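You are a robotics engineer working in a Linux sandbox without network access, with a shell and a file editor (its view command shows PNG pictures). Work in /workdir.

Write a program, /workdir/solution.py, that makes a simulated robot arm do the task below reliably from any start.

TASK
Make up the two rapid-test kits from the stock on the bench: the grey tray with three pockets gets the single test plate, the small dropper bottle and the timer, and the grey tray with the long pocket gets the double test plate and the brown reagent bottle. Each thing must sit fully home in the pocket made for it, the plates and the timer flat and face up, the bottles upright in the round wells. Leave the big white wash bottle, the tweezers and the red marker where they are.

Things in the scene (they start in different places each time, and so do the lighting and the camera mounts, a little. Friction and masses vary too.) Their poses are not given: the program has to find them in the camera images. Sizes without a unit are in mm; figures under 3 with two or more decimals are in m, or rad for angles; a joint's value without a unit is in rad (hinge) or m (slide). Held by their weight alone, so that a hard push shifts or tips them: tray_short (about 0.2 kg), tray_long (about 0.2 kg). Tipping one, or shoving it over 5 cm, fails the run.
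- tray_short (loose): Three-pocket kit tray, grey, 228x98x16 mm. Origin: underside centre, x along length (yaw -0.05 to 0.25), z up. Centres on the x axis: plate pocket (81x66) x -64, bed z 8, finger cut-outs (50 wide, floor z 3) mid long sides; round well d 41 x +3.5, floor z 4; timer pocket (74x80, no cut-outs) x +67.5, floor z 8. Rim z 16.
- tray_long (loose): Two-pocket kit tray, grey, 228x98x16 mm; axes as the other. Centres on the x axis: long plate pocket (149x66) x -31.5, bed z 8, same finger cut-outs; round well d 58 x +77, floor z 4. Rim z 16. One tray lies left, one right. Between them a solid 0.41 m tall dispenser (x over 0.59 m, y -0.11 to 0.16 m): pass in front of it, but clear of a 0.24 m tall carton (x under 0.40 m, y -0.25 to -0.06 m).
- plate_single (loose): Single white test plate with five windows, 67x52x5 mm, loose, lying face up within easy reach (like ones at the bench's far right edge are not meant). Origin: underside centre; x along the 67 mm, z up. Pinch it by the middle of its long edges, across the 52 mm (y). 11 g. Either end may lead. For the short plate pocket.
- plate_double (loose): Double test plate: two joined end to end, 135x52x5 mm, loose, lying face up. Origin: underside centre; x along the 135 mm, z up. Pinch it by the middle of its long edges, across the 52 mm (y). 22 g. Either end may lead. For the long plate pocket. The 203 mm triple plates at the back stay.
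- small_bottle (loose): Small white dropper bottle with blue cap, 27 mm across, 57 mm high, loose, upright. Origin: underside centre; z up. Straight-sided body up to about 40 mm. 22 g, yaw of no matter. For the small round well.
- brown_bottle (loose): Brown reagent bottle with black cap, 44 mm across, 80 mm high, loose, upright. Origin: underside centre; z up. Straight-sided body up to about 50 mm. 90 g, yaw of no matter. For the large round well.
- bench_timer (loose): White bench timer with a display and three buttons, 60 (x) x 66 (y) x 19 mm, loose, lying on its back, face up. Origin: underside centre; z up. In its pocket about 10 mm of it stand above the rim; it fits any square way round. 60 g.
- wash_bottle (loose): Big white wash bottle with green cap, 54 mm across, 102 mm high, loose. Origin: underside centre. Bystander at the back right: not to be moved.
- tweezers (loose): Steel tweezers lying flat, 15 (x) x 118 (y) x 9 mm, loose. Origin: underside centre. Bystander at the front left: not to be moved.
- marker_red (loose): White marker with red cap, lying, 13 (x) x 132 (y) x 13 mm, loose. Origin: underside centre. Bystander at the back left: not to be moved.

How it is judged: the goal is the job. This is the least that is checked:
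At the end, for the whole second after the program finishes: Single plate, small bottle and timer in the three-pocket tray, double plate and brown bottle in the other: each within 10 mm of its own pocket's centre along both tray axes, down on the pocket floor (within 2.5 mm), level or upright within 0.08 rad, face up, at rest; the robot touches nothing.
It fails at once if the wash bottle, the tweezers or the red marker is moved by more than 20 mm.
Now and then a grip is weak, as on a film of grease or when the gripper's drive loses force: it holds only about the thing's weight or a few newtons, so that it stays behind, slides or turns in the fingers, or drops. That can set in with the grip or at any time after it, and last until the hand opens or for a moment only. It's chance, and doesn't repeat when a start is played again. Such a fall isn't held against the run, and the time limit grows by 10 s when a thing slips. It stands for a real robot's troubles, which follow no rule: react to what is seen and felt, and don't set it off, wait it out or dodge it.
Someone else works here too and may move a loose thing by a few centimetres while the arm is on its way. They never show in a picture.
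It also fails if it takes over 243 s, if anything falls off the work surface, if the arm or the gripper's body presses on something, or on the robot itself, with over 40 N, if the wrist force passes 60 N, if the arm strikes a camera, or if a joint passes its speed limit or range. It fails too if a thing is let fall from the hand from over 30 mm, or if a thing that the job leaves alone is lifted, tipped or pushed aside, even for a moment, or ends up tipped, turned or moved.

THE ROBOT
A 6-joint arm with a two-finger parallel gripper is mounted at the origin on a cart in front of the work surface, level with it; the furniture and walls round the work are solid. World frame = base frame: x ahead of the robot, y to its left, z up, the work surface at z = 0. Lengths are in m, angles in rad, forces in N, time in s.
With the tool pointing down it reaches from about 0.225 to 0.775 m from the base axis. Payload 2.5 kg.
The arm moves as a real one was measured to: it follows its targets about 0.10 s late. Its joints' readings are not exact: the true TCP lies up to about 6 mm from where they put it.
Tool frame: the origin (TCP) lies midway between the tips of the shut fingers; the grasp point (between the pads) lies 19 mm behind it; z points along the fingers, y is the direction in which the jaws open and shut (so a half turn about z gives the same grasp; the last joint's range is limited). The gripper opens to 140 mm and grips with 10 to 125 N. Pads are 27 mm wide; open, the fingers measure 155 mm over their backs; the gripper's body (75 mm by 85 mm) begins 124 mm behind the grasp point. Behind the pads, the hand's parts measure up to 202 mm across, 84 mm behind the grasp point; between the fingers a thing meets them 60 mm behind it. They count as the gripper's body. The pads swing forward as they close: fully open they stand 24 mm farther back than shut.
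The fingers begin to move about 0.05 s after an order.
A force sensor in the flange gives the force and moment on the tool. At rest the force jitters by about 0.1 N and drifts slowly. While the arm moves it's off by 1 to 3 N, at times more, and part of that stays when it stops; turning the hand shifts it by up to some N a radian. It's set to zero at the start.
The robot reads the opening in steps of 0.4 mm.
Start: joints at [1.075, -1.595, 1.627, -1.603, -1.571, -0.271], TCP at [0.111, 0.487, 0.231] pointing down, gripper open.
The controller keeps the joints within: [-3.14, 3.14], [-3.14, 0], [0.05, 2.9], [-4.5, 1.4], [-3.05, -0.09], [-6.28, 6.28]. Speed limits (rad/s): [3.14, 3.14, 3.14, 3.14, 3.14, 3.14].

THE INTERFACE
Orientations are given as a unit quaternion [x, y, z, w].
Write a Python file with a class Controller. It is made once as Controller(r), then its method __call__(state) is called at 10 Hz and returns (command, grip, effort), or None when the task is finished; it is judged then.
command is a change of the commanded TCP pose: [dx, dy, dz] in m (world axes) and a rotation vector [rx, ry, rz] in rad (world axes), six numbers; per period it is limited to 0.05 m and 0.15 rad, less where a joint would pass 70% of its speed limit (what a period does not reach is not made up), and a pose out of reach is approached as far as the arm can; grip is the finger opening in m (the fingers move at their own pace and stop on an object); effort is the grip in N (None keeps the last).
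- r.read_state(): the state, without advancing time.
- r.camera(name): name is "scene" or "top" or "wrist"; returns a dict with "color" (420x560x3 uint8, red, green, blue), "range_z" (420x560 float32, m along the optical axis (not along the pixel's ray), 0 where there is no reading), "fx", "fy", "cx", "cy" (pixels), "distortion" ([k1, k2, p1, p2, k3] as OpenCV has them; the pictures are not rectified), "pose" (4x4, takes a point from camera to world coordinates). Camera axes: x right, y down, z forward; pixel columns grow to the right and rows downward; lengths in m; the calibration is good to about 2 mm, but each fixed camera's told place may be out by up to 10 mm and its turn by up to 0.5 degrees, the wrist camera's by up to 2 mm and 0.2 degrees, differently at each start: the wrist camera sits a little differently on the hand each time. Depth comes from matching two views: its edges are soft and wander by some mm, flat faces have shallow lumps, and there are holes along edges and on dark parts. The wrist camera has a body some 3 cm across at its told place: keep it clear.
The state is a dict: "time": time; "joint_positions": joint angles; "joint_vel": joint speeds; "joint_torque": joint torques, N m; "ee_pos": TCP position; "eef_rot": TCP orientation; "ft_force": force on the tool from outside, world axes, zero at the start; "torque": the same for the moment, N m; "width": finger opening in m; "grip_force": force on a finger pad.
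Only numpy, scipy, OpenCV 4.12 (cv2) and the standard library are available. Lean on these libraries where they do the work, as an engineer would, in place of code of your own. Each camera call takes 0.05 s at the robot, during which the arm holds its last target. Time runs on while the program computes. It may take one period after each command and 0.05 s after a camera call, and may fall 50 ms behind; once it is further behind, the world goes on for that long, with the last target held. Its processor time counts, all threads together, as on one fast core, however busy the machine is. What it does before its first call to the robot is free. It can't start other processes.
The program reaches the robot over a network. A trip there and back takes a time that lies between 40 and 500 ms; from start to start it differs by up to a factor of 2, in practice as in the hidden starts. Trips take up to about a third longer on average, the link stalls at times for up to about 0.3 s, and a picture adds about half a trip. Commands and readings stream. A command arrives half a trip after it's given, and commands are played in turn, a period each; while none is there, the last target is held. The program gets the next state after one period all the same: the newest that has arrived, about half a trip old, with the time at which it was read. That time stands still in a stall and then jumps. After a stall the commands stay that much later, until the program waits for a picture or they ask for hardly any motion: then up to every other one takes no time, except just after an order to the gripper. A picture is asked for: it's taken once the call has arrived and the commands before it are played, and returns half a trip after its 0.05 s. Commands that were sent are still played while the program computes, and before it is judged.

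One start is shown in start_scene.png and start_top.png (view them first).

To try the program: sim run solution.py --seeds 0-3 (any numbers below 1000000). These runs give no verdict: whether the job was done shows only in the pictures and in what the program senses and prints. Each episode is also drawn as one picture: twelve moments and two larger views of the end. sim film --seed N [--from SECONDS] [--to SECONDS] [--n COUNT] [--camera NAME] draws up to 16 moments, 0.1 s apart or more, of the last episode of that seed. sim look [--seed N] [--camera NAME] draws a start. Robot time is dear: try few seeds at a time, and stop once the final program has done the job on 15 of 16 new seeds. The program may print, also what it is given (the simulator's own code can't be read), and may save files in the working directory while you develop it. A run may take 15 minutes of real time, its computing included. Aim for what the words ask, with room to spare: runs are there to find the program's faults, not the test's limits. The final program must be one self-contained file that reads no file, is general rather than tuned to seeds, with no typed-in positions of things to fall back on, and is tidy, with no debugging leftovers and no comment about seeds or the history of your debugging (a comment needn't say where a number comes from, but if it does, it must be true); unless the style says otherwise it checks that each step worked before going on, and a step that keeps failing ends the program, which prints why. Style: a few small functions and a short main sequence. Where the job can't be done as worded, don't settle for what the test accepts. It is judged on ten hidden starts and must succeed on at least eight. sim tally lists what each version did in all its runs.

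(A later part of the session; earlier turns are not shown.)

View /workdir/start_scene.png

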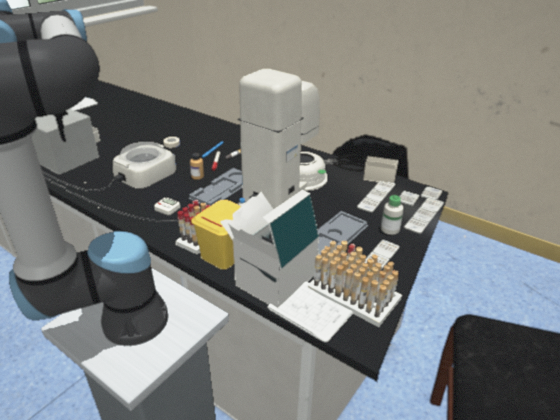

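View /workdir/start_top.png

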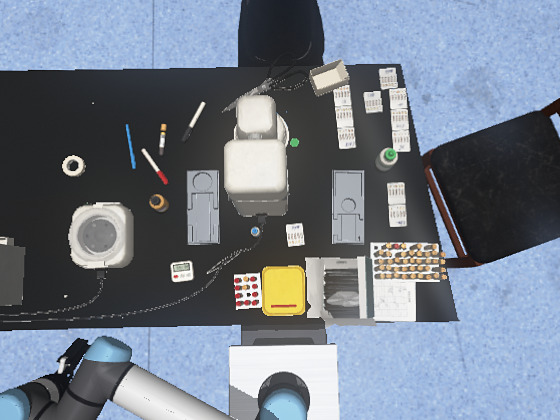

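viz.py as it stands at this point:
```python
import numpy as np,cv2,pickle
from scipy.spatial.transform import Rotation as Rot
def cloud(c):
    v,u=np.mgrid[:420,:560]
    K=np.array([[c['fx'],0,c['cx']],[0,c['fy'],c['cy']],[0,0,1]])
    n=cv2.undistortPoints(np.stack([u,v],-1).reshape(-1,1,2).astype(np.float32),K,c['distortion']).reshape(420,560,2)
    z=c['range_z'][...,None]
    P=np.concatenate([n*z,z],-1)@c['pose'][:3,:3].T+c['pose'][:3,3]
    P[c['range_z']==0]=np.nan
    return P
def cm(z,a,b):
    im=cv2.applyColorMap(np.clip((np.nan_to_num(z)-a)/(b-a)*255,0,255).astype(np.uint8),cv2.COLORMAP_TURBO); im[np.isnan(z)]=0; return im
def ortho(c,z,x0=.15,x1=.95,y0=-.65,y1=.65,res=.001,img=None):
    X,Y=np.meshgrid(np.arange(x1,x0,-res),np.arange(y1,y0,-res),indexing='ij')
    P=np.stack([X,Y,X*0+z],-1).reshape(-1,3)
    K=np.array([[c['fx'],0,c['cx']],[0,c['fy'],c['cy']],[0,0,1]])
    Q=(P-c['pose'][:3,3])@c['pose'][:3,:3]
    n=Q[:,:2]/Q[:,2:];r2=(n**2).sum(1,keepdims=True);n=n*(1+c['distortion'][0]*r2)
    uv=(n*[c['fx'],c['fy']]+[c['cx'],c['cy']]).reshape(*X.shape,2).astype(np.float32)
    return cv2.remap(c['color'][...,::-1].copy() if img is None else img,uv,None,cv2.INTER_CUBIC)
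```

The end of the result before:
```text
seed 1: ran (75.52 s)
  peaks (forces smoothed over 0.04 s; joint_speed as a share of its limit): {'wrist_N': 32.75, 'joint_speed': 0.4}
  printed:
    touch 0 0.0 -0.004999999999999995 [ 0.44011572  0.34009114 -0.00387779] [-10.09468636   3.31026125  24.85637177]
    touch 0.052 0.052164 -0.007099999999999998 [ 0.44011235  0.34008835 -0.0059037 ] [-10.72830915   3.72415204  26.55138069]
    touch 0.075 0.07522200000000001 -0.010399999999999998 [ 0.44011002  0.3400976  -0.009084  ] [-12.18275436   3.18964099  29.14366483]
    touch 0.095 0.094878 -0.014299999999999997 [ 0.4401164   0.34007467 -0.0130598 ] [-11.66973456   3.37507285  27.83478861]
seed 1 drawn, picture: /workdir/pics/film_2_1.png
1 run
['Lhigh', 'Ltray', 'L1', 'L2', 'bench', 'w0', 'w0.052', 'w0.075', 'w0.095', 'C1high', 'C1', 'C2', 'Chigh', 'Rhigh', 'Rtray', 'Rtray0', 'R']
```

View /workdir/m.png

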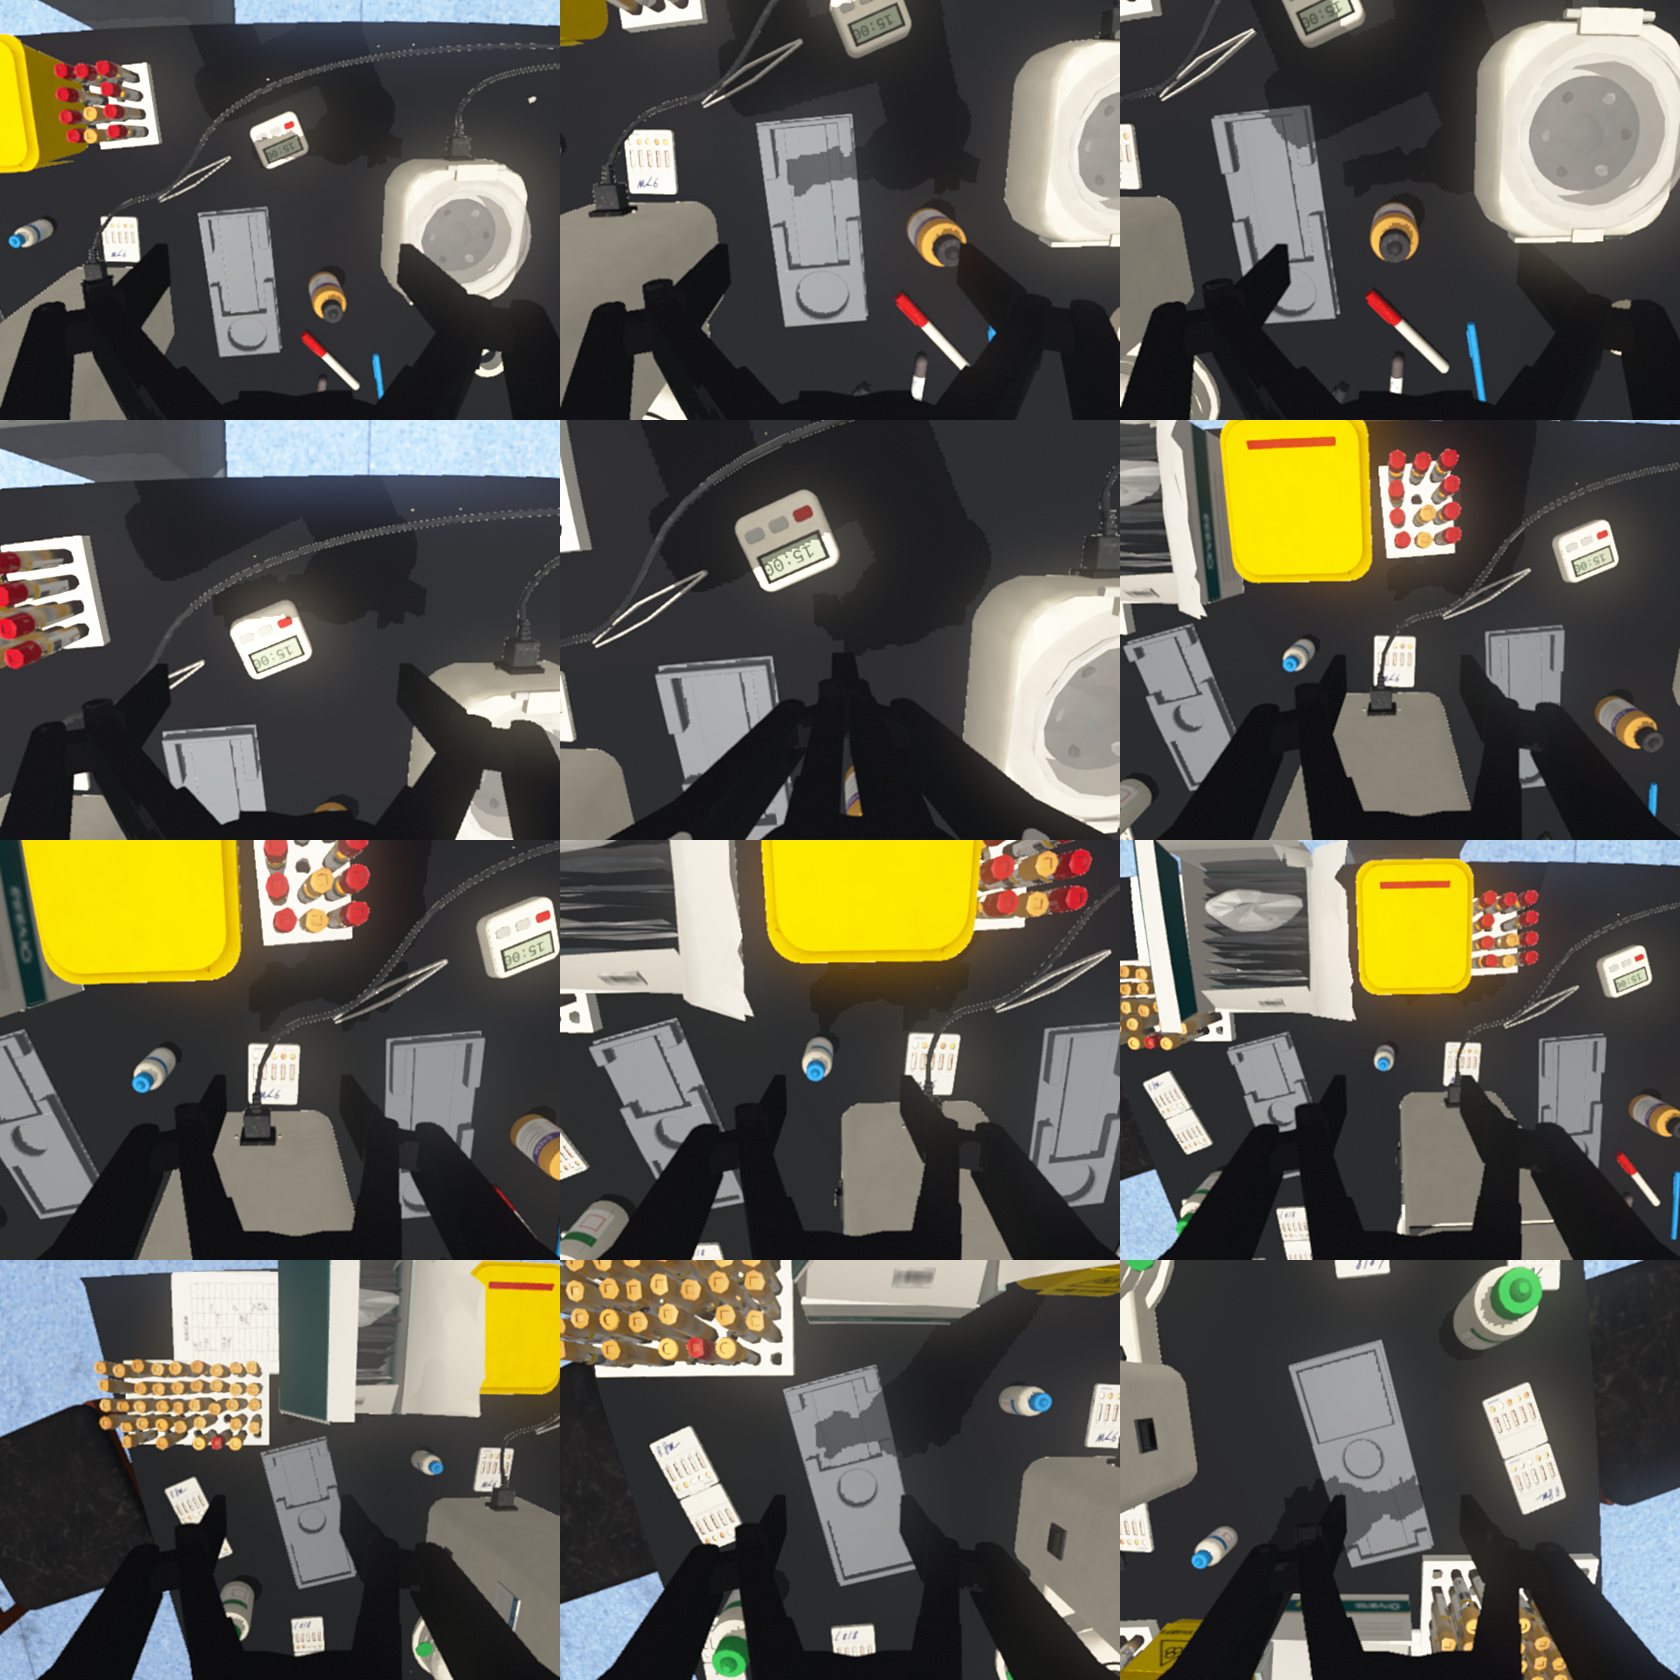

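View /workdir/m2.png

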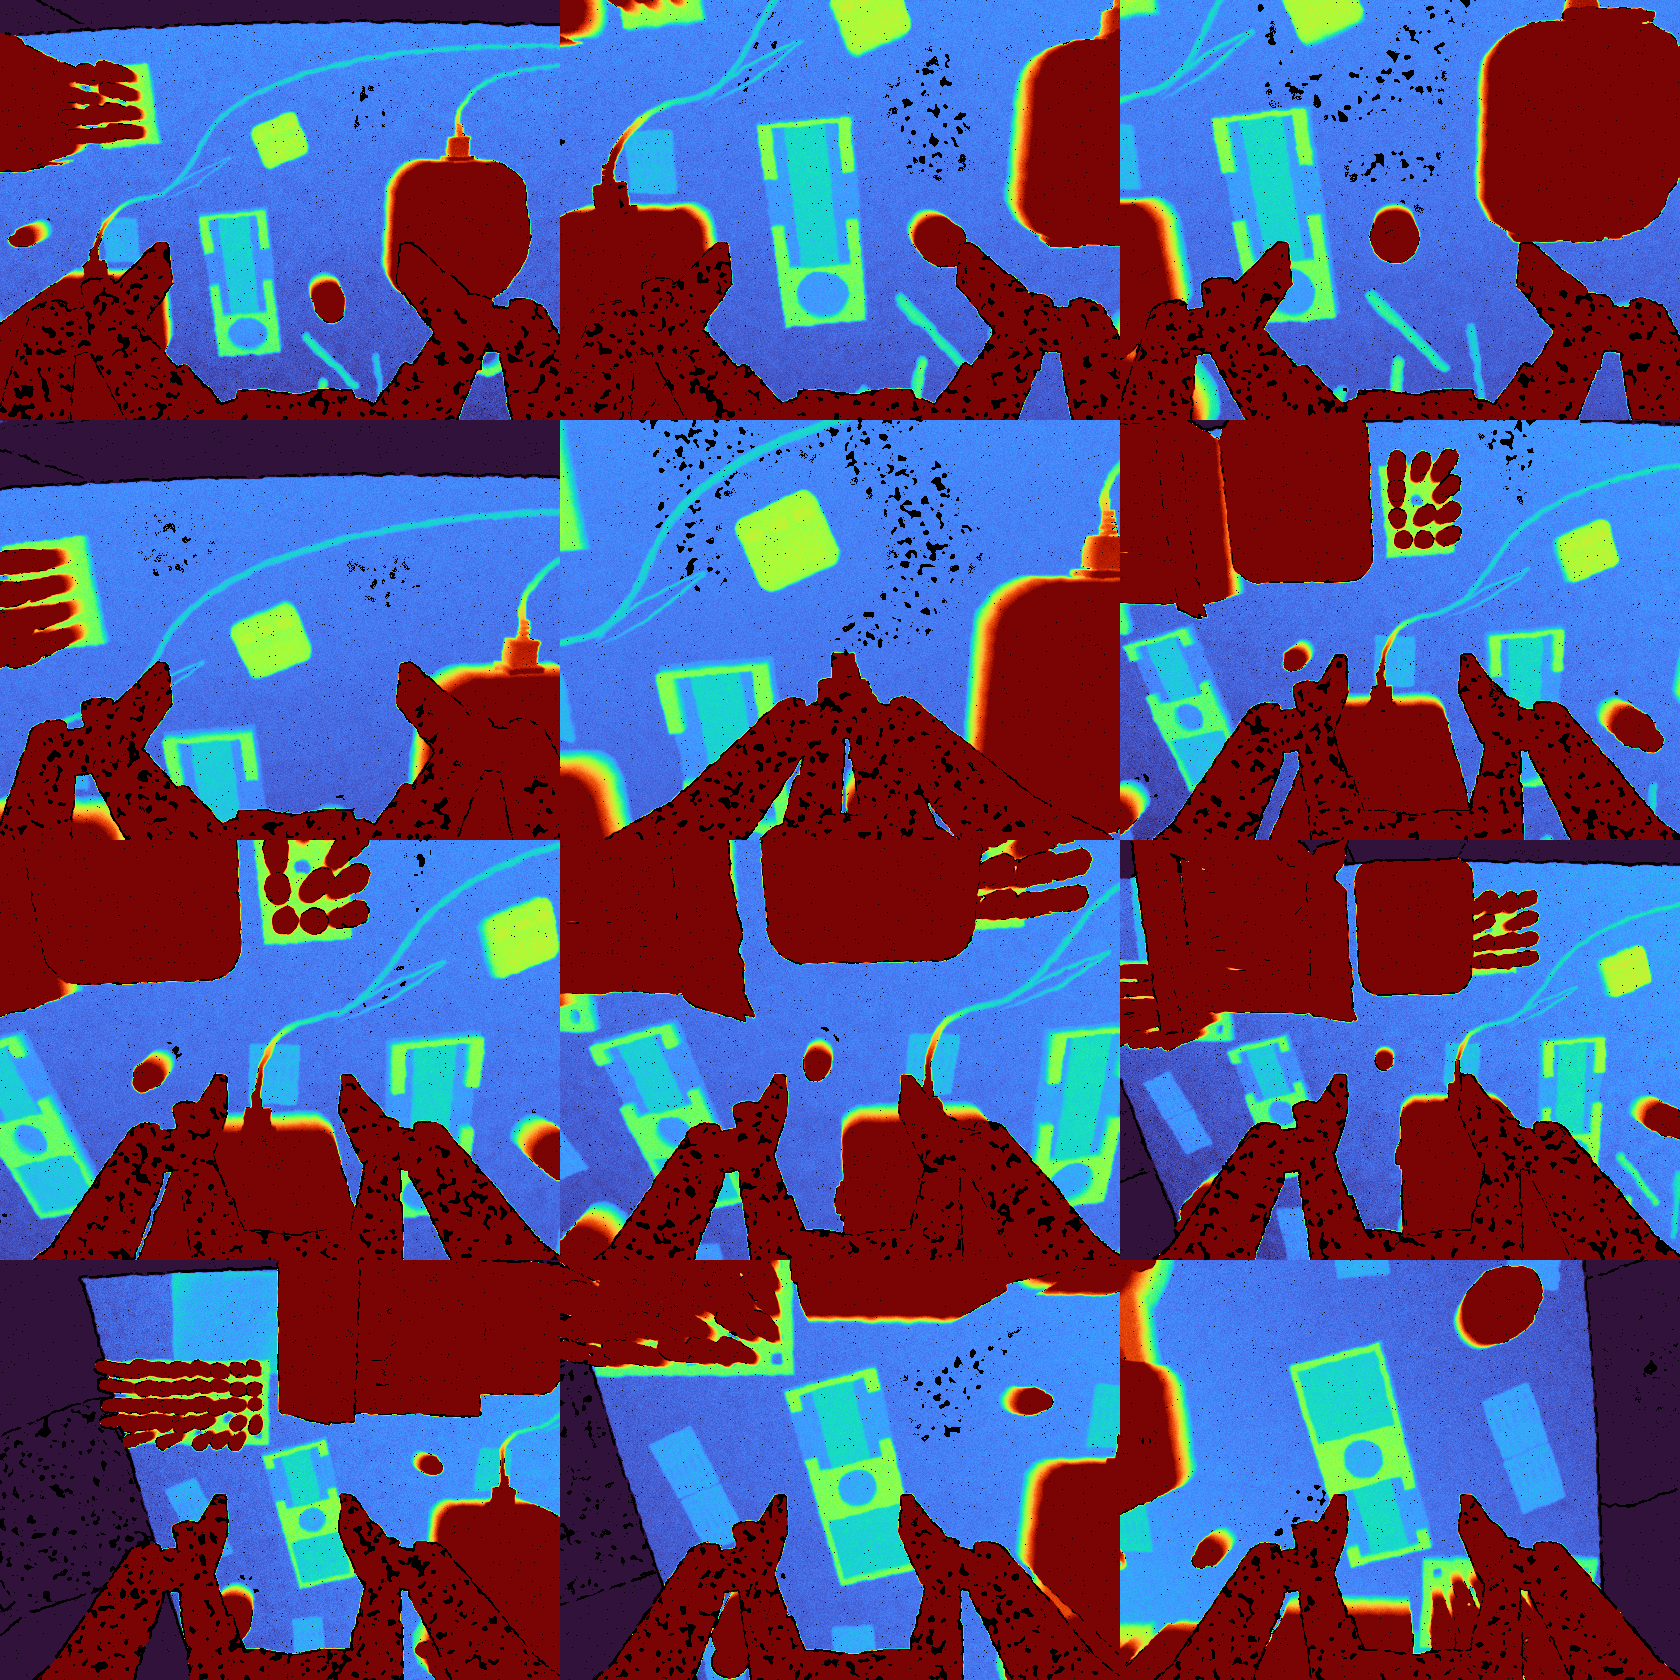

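```bash
cd /workdir; python3 -c "
from viz import *
np.set_printoptions(precision=4,suppress=True,linewidth=200)
D,log=pickle.load(open('d/p1.pkl','rb'))
for n,c,im,p,w in D:
  P=cloud(im).reshape(-1,3);P=P[np.isfinite(P[:,0])];P=P[(abs(P[:,2])<.015)&(P[:,0]>.22)&(abs(P[:,1])<.6)]
  Q=P
  for t in (.008,.004,.003,.002,.002,.0015):
    A=np.c_[Q[:,:2]-p[:2],np.ones(len(Q))];k=np.linalg.lstsq(A,Q[:,2],rcond=None)[0];r=P[:,2]-np.c_[P[:,:2]-p[:2],np.ones(len(P))]@k;Q=P[abs(r)<(t if c=='wrist' else 3*t)]
  near=np.hypot(*(P[:,:2]-p[:2]).T)<.08
  print(n,c,p,k*1000,'sd',np.std(r[abs(r)<.003])*1000, 'near',np.median(r[near&(abs(r)<.002)])*1000 if near.any() else 0)
for i,(p,w,s) in enumerate(log):
  if p[2]<.004 and (w==0 or w==.075): print(i,'%.2f'%s['time'],'%.4f %.4f'%(p[2],s['ee_pos'][2]),s['ft_force'],s['width'],s['grip_force'])
print([ (round(s['time'],2),w,round(s['width'],4)) for p,w,s in log[85:130]])
"
```

```text
start top [0.1115 0.4874 0.2312 1.346  0.    ] [-1.7474  5.3903  6.0089] sd 1.6819417926485318 near 0
start scene [0.1115 0.4874 0.2312 1.346  0.    ] [2.1609 3.9338 1.3328] sd 1.6255167732953615 near 0
Lhigh wrist [0.42   0.3    0.25   3.1416 0.    ] [-8.5946 -0.5122 -2.8543] sd 0.9636514145192568 near 0.07059684368468291
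Ltray wrist [0.54   0.27   0.14   3.1416 0.    ] [-8.3762  0.6145 -2.943 ] sd 0.8790502439489566 near 0.11385818499556757
L1 wrist [0.55   0.37   0.13   3.1416 0.    ] [-8.3191 -0.813  -3.0242] sd 0.8850664580845199 near 0.06284937850096561
L2 wrist [0.35   0.31   0.1    3.1416 0.    ] [-8.7221 -1.1747 -2.6473] sd 0.8031562013696145 near 0.06922289659611838
bench wrist [0.44   0.34   0.05   3.1416 0.    ] [-8.2255 -1.0044 -2.665 ] sd 0.7992087289567552 near 0.00694969655406618
w0 wrist [0.44   0.34   0.02   3.1416 0.    ] [-8.1944 -0.9906 -2.5866] sd 0.7786822776766138 near 0.001326821687612327
w0.052 wrist [0.44   0.34   0.02   3.1416 0.    ] [-8.3658 -0.9863 -2.5957] sd 0.76085476656739 near 0.012140695284163037
w0.075 wrist [0.44   0.34   0.02   3.1416 0.    ] [-8.4749 -0.9974 -2.606 ] sd 0.738003060475143 near 0.024156310890926937
w0.095 wrist [0.44   0.34   0.02   3.1416 0.    ] [-8.4566 -1.0774 -2.6088] sd 0.7431785311053467 near 0.010929614108092303
C1high wrist [0.43   0.08   0.2    3.1416 0.    ] [-7.5847  3.7636 -2.6801] sd 0.9324150522268649 near 0.05953930793564438
C1 wrist [0.45   0.08   0.12   3.1416 0.1   ] [-7.4624  2.0396 -2.7992] sd 0.8730830600950292 near 0.051067753127443785
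C2 wrist [ 0.46   -0.02    0.12    3.1416  0.1   ] [-6.1608  3.9821 -2.7294] sd 0.9152895238501829 near 0.070113693482937
Chigh wrist [ 0.43   -0.02    0.28    3.1416  0.    ] [-6.3975  5.6393 -2.6326] sd 1.0266226155637501 near 0.05295678719163116
Rhigh wrist [ 0.45   -0.25    0.28    3.1416  0.    ] [-4.2776  7.4583 -2.6101] sd 1.134279855903444 near -0.023857398560507472
Rhigh top [ 0.45   -0.25    0.28    3.1416  0.    ] [-2.2286  4.5858  1.9892] sd 1.677049112455485 near 0.3693160388443758
Rtray wrist [ 0.54   -0.22    0.14    3.1416  0.    ] [-4.1622  7.0371 -2.8939] sd 0.8825189005279515 near 0.13419360218270984
Rtray0 wrist [ 0.55 -0.24  0.14  0.    0.  ] [-5.7125  8.6284 -2.9447] sd 0.8675781809616193 near 0.06179439653626693
R wrist [ 0.55 -0.35  0.12  0.    0.  ] [-4.3104  9.0729 -3.0045] sd 0.8557173717685155 near 0.03286576803624309
R top [ 0.55 -0.35  0.12  0.    0.  ] [-2.1993  4.7514  1.3281] sd 1.6836102202644707 near -0.02961308271969259
146 17.77 0.0037 0.0052 [0.16   9.4055 0.5254] 0.0 0.0
147 17.86 0.0034 0.0049 [0.4847 9.5619 0.6811] 0.0 0.0
148 17.97 0.0031 0.0046 [0.3607 9.5232 0.5797] 0.0 0.0
149 18.04 0.0028 0.0044 [0.0861 9.441  0.4798] 0.0 0.0
150 18.16 0.0025 0.0040 [0.2333 9.0265 0.5867] 0.0 0.0
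151 18.25 0.0022 0.0038 [0.455  8.9462 0.8163] 0.0 0.0
152 18.34 0.0019 0.0035 [0.4514 9.1706 0.7322] 0.0 0.0
153 18.48 0.0016 0.0031 [0.0665 8.9568 0.8398] 0.0 0.0
154 18.54 0.0013 0.0029 [0.1116 9.12   0.7417] 0.0 0.0
155 18.63 0.0010 0.0026 [0.3473 9.217  0.5278] 0.0 0.0
156 18.77 0.0007 0.0022 [0.228  8.9607 0.4159] 0.0 0.0
157 18.88 0.0004 0.0019 [0.2059 8.8636 0.5231] 0.0 0.0
158 18.98 0.0001 0.0016 [0.3379 8.8193 0.619 ] 0.0 0.0
159 19.07 -0.0002 0.0013 [0.3326 8.6999 0.5544] 0.0 0.0
160 19.12 -0.0005 0.0012 [0.1807 8.7763 0.3193] 0.0 0.0
161 19.20 -0.0008 0.0009 [0.2479 8.7838 0.6792] 0.0 0.0
162 19.38 -0.0011 0.0004 [0.4876 8.7596 0.4836] 0.0 0.0
163 19.48 -0.0014 0.0001 [0.5312 8.9288 0.3738] 0.0 0.0
164 19.57 -0.0017 -0.0002 [0.5732 8.9153 0.4317] 0.0 0.0
165 19.68 -0.0020 -0.0005 [0.0167 8.8863 0.6606] 0.0 0.0
166 19.74 -0.0023 -0.0007 [0.0636 8.6772 0.5731] 0.0 0.0
167 19.87 -0.0026 -0.0011 [0.3183 8.8134 0.2437] 0.0 0.0
168 19.98 -0.0029 -0.0014 [0.1133 8.7318 0.3508] 0.0 0.0
169 20.04 -0.0032 -0.0016 [-0.0233  8.7934  0.5827] 0.0 0.0
170 20.18 -0.0035 -0.0020 [0.0285 9.1308 0.5276] 0.0 0.0
171 20.27 -0.0038 -0.0023 [0.2794 9.1309 0.1721] 0.0 0.0
172 20.37 -0.0041 -0.0026 [0.235  8.8728 0.2579] 0.0 0.0
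173 20.46 -0.0044 -0.0029 [0.4069 9.0627 0.1203] 0.0 0.0
174 20.52 -0.0047 -0.0031 [0.44   9.0816 0.3902] 0.0 0.0
175 20.68 -0.0050 -0.0035 [0.3811 8.747  0.6396] 0.0 0.0
176 20.77 -0.0050 -0.0037 [-1.8595  7.8167  6.1258] 0.0 2.719820580241503
177 20.84 -0.0050 -0.0037 [-3.373   6.9003  9.7828] 0.0 4.5249705607420765
178 20.90 -0.0050 -0.0038 [-4.6082  5.9532 12.781 ] 0.0 6.107881179777905
179 21.07 -0.0050 -0.0039 [-8.6218  4.3556 22.0829] 0.0 10.684408033266664
180 21.18 -0.0050 -0.0039 [-9.9633  3.5281 25.3274] 0.0 12.392136555863544
181 21.26 -0.0050 -0.0039 [-10.0671   3.2936  25.2728] 0.0 12.347091869451106
182 21.38 -0.0050 -0.0039 [-10.148    3.1886  25.185 ] 0.0 12.317911356221884
183 21.47 -0.0050 -0.0039 [-10.1613   3.2692  25.1279] 0.0 12.312985797179863
184 21.56 -0.0031 -0.0039 [-10.0947   3.3103  25.2796] 0.0 12.312758064363152
185 21.64 0.0015 -0.0039 [-9.9981  3.4819 25.3838] 0.0 12.312766722170636
289 33.07 0.0037 0.0040 [0.0765 9.4586 0.8301] 0.07484400000000001 0.0
290 33.14 0.0034 0.0040 [-0.095   9.2473  0.786 ] 0.07484400000000001 0.0
291 33.23 0.0031 0.0040 [0.0202 9.2949 0.6448] 0.07484400000000001 0.0
292 33.36 0.0028 0.0040 [-0.0644  9.369   1.0221] 0.07484400000000001 0.0
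293 33.46 0.0025 0.0039 [-0.0417  9.2596  0.7591] 0.07484400000000001 0.0
294 33.56 0.0022 0.0037 [-0.2287  9.471   0.6864] 0.07484400000000001 0.0
295 33.65 0.0019 0.0034 [-0.0982  9.3122  0.8214] 0.07484400000000001 0.0
296 33.76 0.0016 0.0031 [0.065  9.2581 0.4249] 0.07484400000000001 0.0
297 33.87 0.0013 0.0027 [0.0514 9.2854 0.3774] 0.07484400000000001 0.0
298 33.96 0.0010 0.0025 [0.2055 9.053  0.4858] 0.07484400000000001 0.0
299 34.02 0.0007 0.0023 [0.2595 8.8678 0.3302] 0.07484400000000001 0.0
300 34.16 0.0004 0.0019 [0.2031 9.0193 0.4723] 0.07484400000000001 0.0
301 34.24 0.0001 0.0016 [0.1209 9.0581 0.7899] 0.07484400000000001 0.0
302 34.34 -0.0002 0.0013 [0.0178 8.9042 0.6377] 0.07484400000000001 0.0
303 34.44 -0.0005 0.0011 [0.1407 9.0041 0.8709] 0.07484400000000001 0.0
304 34.56 -0.0008 0.0007 [0.1895 8.9337 0.8626] 0.07484400000000001 0.0
305 34.65 -0.0011 0.0004 [0.2128 8.9406 1.1471] 0.07484400000000001 0.0
306 34.74 -0.0014 0.0002 [0.1351 9.1491 0.5774] 0.07484400000000001 0.0
307 34.85 -0.0017 -0.0001 [0.301  8.9869 0.6069] 0.07484400000000001 0.0
308 34.94 -0.0020 -0.0004 [0.2918 8.8723 0.6634] 0.07484400000000001 0.0
309 35.06 -0.0023 -0.0008 [0.3782 9.0535 0.5694] 0.07484400000000001 0.0
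310 35.12 -0.0026 -0.0010 [0.3511 9.2246 0.7535] 0.07484400000000001 0.0
311 35.25 -0.0029 -0.0014 [0.098  9.0522 0.8443] 0.07484400000000001 0.0
312 35.35 -0.0032 -0.0017 [0.3006 9.0631 0.632 ] 0.07484400000000001 0.0
313 35.44 -0.0035 -0.0019 [0.2637 9.03   0.8471] 0.07484400000000001 0.0
314 35.54 -0.0038 -0.0022 [0.1696 9.0093 0.5829] 0.07484400000000001 0.0
315 35.65 -0.0041 -0.0026 [-0.0084  8.8761  0.5629] 0.07484400000000001 0.0
316 35.77 -0.0044 -0.0029 [0.1742 9.1467 0.8569] 0.07484400000000001 0.0
317 35.86 -0.0047 -0.0032 [-0.0245  9.2263  0.8355] 0.07484400000000001 0.0
318 35.95 -0.0050 -0.0035 [-0.0417  9.0435  0.9413] 0.07484400000000001 0.0
319 36.06 -0.0053 -0.0038 [0.1614 9.1485 0.8285] 0.07484400000000001 0.0
320 36.16 -0.0056 -0.0041 [0.1107 9.3055 0.6055] 0.07484400000000001 0.0
321 36.23 -0.0059 -0.0043 [0.1207 9.1563 0.7207] 0.07484400000000001 0.0
322 36.37 -0.0062 -0.0047 [-0.1481  8.8883  0.7806] 0.07484400000000001 0.0
323 36.47 -0.0065 -0.0050 [-0.1123  8.9435  0.8003] 0.07484400000000001 0.0
324 36.54 -0.0068 -0.0052 [-0.0201  9.2713  0.6755] 0.07484400000000001 0.0
325 36.67 -0.0071 -0.0056 [0.2115 9.0002 0.6806] 0.07484400000000001 0.0
326 36.75 -0.0074 -0.0059 [0.2734 8.9227 0.7485] 0.07484400000000001 0.0
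327 36.87 -0.0077 -0.0062 [0.3773 8.8498 0.6474] 0.07484400000000001 0.0
328 36.96 -0.0080 -0.0065 [0.281  9.039  0.9884] 0.07484400000000001 0.0
329 37.06 -0.0083 -0.0068 [0.0513 8.8006 0.8049] 0.07484400000000001 0.0
330 37.16 -0.0086 -0.0071 [0.0612 9.025  0.8116] 0.07484400000000001 0.0
331 37.24 -0.0089 -0.0073 [0.3498 8.9025 0.6358] 0.07484400000000001 0.0
332 37.36 -0.0092 -0.0077 [0.189  9.1041 0.7327] 0.07484400000000001 0.0
333 37.46 -0.0095 -0.0080 [0.5803 9.1305 0.712 ] 0.07484400000000001 0.0
334 37.53 -0.0098 -0.0082 [0.4187 9.0517 0.5748] 0.07484400000000001 0.0
335 37.66 -0.0101 -0.0086 [0.2119 9.1439 0.4577] 0.07484400000000001 0.0
336 37.73 -0.0104 -0.0088 [-0.0816  8.9976  2.2387] 0.07484400000000001 0.9715428552590311
337 37.87 -0.0104 -0.0089 [-3.9007  7.0901 10.4294] 0.07484400000000001 5.049123786448035
338 37.96 -0.0104 -0.0089 [-5.894   6.1884 15.7609] 0.07484400000000001 7.564395083463751
339 38.05 -0.0104 -0.0090 [-7.7945  5.2577 20.8736] 0.07484400000000001 10.103501016274095
340 38.17 -0.0104 -0.0091 [-10.6447   3.9034  27.2304] 0.07522200000000001 13.360165238846093
341 38.23 -0.0104 -0.0091 [-11.8743   3.2419  29.8777] 0.07522200000000001 14.777394030243158
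342 38.29 -0.0104 -0.0091 [-12.0455   3.1278  30.1386] 0.07522200000000001 14.853268910665065
343 38.47 -0.0104 -0.0091 [-12.347    3.0084  30.0414] 0.07522200000000001 14.776556356810033
344 38.52 -0.0104 -0.0091 [-12.2068   2.9853  30.1632] 0.07522200000000001 14.778896095231175
345 38.62 -0.0087 -0.0091 [-12.1828   3.1896  29.9738] 0.07522200000000001 14.777322560548782
346 38.73 -0.0044 -0.0091 [-11.995    3.0372  30.0363] 0.07522200000000001 14.775348517578095
347 38.83 0.0016 -0.0091 [-12.0821   3.0924  30.1061] 0.07522200000000001 14.776403841096908
[(10.68, 0.14, 0.1399), (10.77, 0.14, 0.1399), (10.88, 0.14, 0.1399), (10.99, 0.14, 0.1399), (11.09, 0.14, 0.1399), (11.18, 0.14, 0.1399), (11.23, 0.14, 0.1399), (11.32, 0.14, 0.1399), (11.47, 0.0, 0.1399), (12.05, 0.0, 0.1399), (12.12, 0.0, 0.1399), (12.24, 0.0, 0.1399), (12.35, 0.0, 0.1217), (12.43, 0.0, 0.1032), (12.53, 0.0, 0.0782), (12.67, 0.0, 0.0427), (12.78, 0.0, 0.0155), (12.87, 0.0, 0.0), (12.97, 0.0, 0.0), (13.05, 0.0, 0.0), (13.16, 0.0, 0.0), (13.26, 0.0, 0.0), (13.36, 0.0, 0.0), (13.47, 0, 0.0), (14.07, 0, 0.0), (14.18, 0, 0.0), (14.27, 0, 0.0), (14.38, 0, 0.0), (14.47, 0, 0.0), (14.57, 0, 0.0), (14.64, 0, 0.0), (14.7, 0, 0.0), (14.83, 0, 0.0), (14.9, 0, 0.0), (15.06, 0, 0.0), (15.17, 0, 0.0), (15.27, 0, 0.0), (15.37, 0, 0.0), (15.47, 0, 0.0), (15.53, 0, 0.0), (15.66, 0, 0.0), (15.75, 0, 0.0), (15.83, 0, 0.0), (15.96, 0, 0.0), (16.04, 0, 0.0)]
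```

```bash
cd /workdir; cat > an.py <<'E'
from viz import *
np.set_printoptions(precision=1,suppress=True,linewidth=220)
D,log=pickle.load(open('d/p1.pkl','rb'))
W={d[0]:d for d in D if d[1]=='wrist'}
def plot(pts,cols,sc=4,W_=240,H_=240):
    im=np.full((H_*sc,W_*sc,3),255,np.uint8)
    im[::10*sc]=220; im[:,::10*sc]=220; im[::50*sc]=150; im[:,W_*sc//2]=150
    u=((pts[:,0]*1000+W_/2)*sc).astype(int);v=((H_-pts[:,1]*1000)*sc).astype(int)-40*sc
    m=(u>=0)&(u<W_*sc)&(v>=0)&(v<H_*sc);im[v[m],u[m]]=cols[m];return im
ims=[]
for n in ('Lhigh','Chigh'):
    _,_,c,p,w=W[n];P=cloud(c).reshape(-1,3)
    R=Rot.from_euler('xyz',[np.pi,p[4],p[3]]).as_matrix();T=(P-p[:3])@R
    m=np.isfinite(T[:,0])&(T[:,2]<.02)&(abs(T[:,0])<.06);T=T[m]
    ims.append(plot(np.c_[T[:,1],-T[:,2]],cm(T[:,0][:,None],-.03,.05)[:,0],3))
top=np.hstack(ims)
ims=[]
for names,g in ((('L1','Ltray','Lhigh'),(.556,.375)),(('C2','C1','Rtray'),(.467,-.03))):
  for n in names:
    _,_,c,p,w=W[n];P=cloud(c).reshape(-1,3);col=c['color'].reshape(-1,3)[:,::-1]
    m=(np.hypot(*(P[:,:2]-g).T)<.04)&(P[:,2]<.09);P=P[m];col=col[m];P[:,2]+=.0029
    c0=P[P[:,2]>np.percentile(P[P[:,2]>.03,2],90)-.004,:2].mean(0);print(n,c0*1000,P[:,2].max())
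    ims.append(plot(np.c_[np.hypot(*(P[:,:2]-c0).T),P[:,2]-.03],col//4*3,4,60,100))
cv2.imwrite('m.png',np.vstack([top,np.hstack(ims)]))
for n in ('Chigh','Rhigh','C1high','Lhigh'):
    P=cloud(W[n][2]).reshape(-1,3);P=P[(P[:,0]>.5)&(P[:,2]>.12)&(P[:,2]<.3)&(abs(P[:,1]-.05)<.13)]
    print(n,np.percentile(P,[1,10,50,90,99],axis=0).T*1000)
E
python3 an.py; python3 -c "import numpy,scipy;print(numpy.__version__,scipy.__version__)"
```

View /workdir/m.png

```text
L1 [563.5 363. ] 0.09283197376351764
Ltray [560.7 359.8] 0.0928386504750091
Lhigh [561.1 364.2] 0.09226723126395696
C2 [471.1 -43.8] 0.09191130069240512
C1 [472.3 -42.3] 0.08889235400781641
Rtray [469.  -46.3] 0.06830753240365582
Chigh [[524.2 532.3 533.9 542.  569.1]
 [-17.2 -11.   19.6  80.4  91.8]
 [123.8 152.3 234.3 283.9 297.6]]
Rhigh [[528.5 529.7 550.9 588.1 599. ]
 [-22.4 -18.9 -16.7  24.5  70.8]
 [121.7 137.6 200.7 254.7 272. ]]
C1high [[522.1 532.7 533.9 538.  551.8]
 [-13.6   1.3  73.4 116.3 130.5]
 [121.3 133.8 178.9 214.8 236.5]]
Lhigh [[516.8 537.4 547.6 588.3 617.9]
 [  0.8  18.2 128.  134.3 148.5]
 [124.9 159.3 213.7 241.2 261.5]]
2.3.5 1.16.1
```

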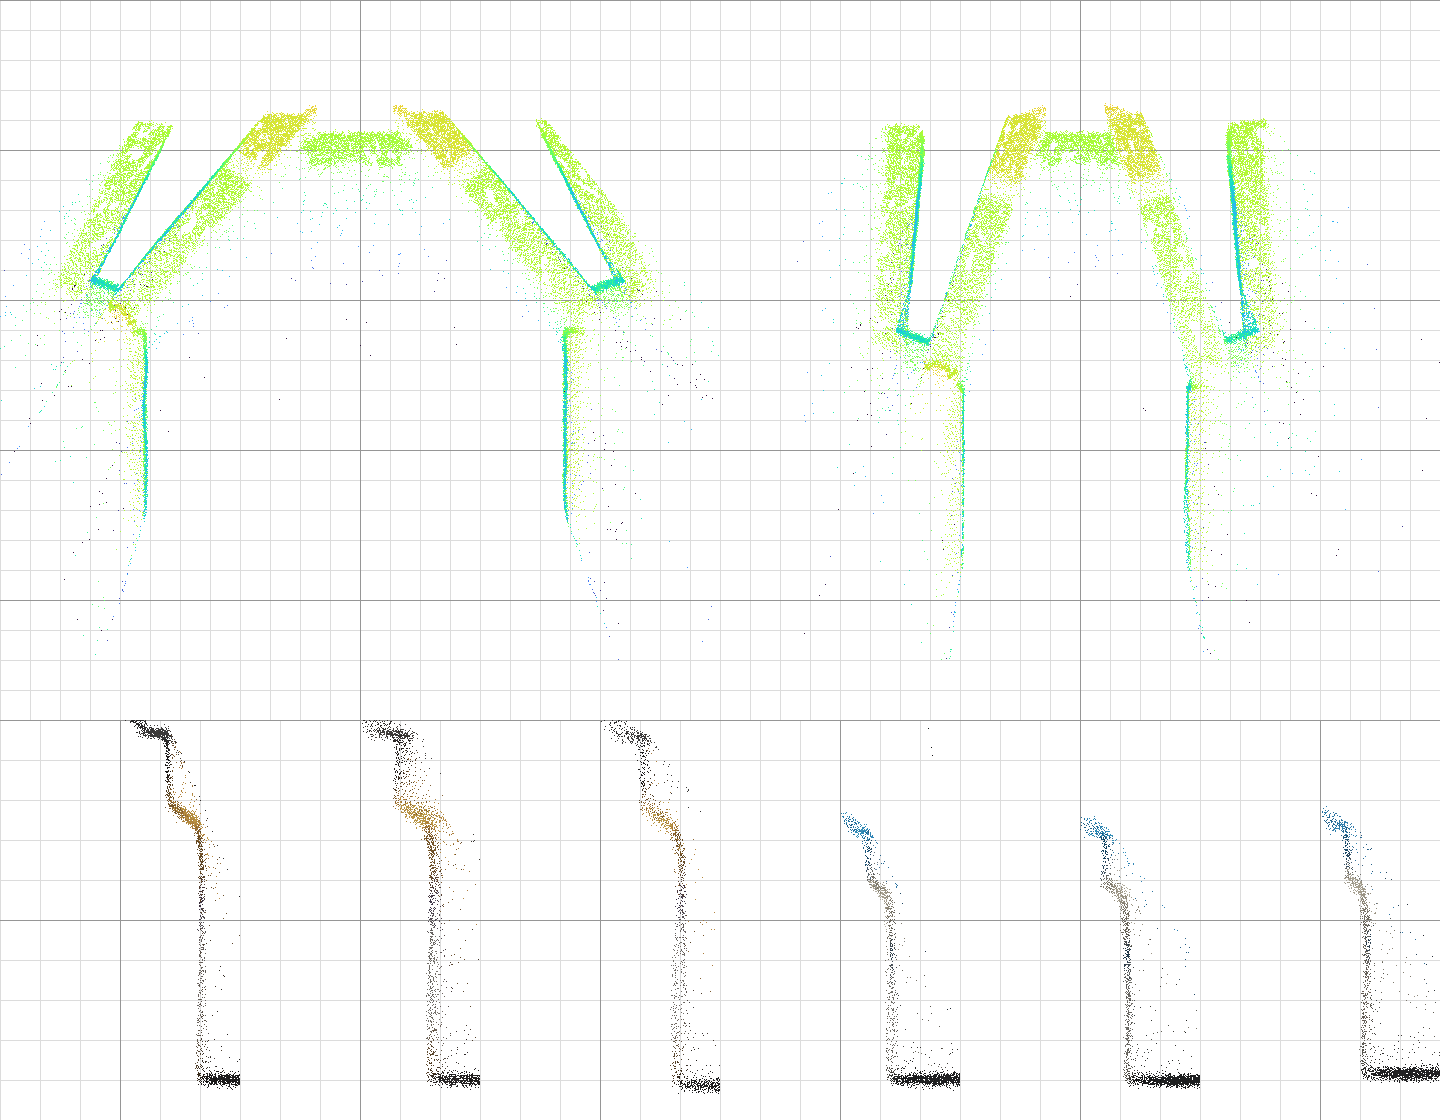

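```bash
cd /workdir; cat > an.py <<'E'
from viz import *
np.set_printoptions(precision=1,suppress=True,linewidth=220)
D,log=pickle.load(open('d/p1.pkl','rb'))
W={d[0]:d for d in D if d[1]=='wrist'}
ims=[]
for n,g in (('Ltray',(.555,.255)),('Rtray0',(.55,-.185)),('L2',(.35,.315)),('C1',(.485,.085)),('R',(.555,-.36))):
    _,_,c,p,w=W[n];P=cloud(c).reshape(-1,3);col=c['color'].reshape(-1,3);m=np.isfinite(P[:,0]);P=P[m];col=col[m]
    Q=P[abs(P[:,2]+.003)<.004]
    for t in (.002,.0015,.0015):
        k=np.linalg.lstsq(np.c_[Q[:,:2],np.ones(len(Q))],Q[:,2],rcond=None)[0];h=P[:,2]-np.c_[P[:,:2],np.ones(len(P))]@k;Q=P[abs(h)<t]
    i=((P[:,0]-g[0])*1000+130).astype(int);j=((P[:,1]-g[1])*1000+75).astype(int);m=(i>=0)&(i<260)&(j>=0)&(j<150)&(h<.03)
    H=np.full((260,150),np.nan);np.fmax.at(H,(i[m],j[m]),h[m]);ims.append(cv2.resize(cm(H,-.002,.024),None,fx=2.4,fy=2.4,interpolation=0))
    hist=np.histogram(h[m]*1000,np.arange(-2.5,25))[0];print(n,dict(zip(range(-2,25),hist.tolist())))
    print('bench colour',np.percentile(col[abs(h)<.001].max(1),[1,10,50,90,99]),'hand',np.percentile(col[h>.15].max(1),[1,10,50]))
cv2.imwrite('m.png',np.hstack(ims))
E
python3 an.py
```

View /workdir/m.png

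```text
Ltray {-2: 308, -1: 3160, 0: 6338, 1: 3351, 2: 1427, 3: 2547, 4: 2076, 5: 777, 6: 455, 7: 1470, 8: 2726, 9: 1482, 10: 297, 11: 206, 12: 222, 13: 259, 14: 477, 15: 1393, 16: 2226, 17: 889, 18: 76, 19: 3, 20: 0, 21: 0, 22: 0, 23: 0, 24: 0}
bench colour [32. 37. 51. 59. 79.] hand [17. 19. 22.]
Rtray0 {-2: 271, -1: 2442, 0: 5069, 1: 2713, 2: 903, 3: 1276, 4: 1148, 5: 519, 6: 451, 7: 2146, 8: 4111, 9: 2047, 10: 432, 11: 222, 12: 268, 13: 314, 14: 481, 15: 1388, 16: 2260, 17: 1012, 18: 97, 19: 4, 20: 3, 21: 2, 22: 2, 23: 5, 24: 0}
bench colour [28. 45. 49. 65. 82.] hand [14. 17. 21.]
L2 {-2: 662, -1: 7384, 0: 16928, 1: 8138, 2: 1081, 3: 342, 4: 286, 5: 330, 6: 465, 7: 427, 8: 278, 9: 144, 10: 81, 11: 74, 12: 86, 13: 124, 14: 144, 15: 286, 16: 798, 17: 1536, 18: 1160, 19: 375, 20: 54, 21: 2, 22: 0, 23: 0, 24: 0}
bench colour [34. 38. 55. 69. 94.] hand [19. 21. 24.]
C1 {-2: 444, -1: 4310, 0: 9515, 1: 4881, 2: 760, 3: 314, 4: 655, 5: 1180, 6: 719, 7: 283, 8: 153, 9: 132, 10: 118, 11: 114, 12: 89, 13: 92, 14: 132, 15: 140, 16: 77, 17: 54, 18: 59, 19: 64, 20: 64, 21: 49, 22: 68, 23: 56, 24: 54}
bench colour [ 33.  44.  48.  64. 106.] hand [15. 17. 20.]
R {-2: 647, -1: 6004, 0: 12304, 1: 5804, 2: 850, 3: 491, 4: 1645, 5: 3008, 6: 1603, 7: 270, 8: 78, 9: 95, 10: 90, 11: 97, 12: 87, 13: 161, 14: 410, 15: 721, 16: 409, 17: 100, 18: 52, 19: 46, 20: 45, 21: 50, 22: 41, 23: 42, 24: 46}
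bench colour [29. 45. 49. 67. 85.] hand [15. 17. 23.]
```

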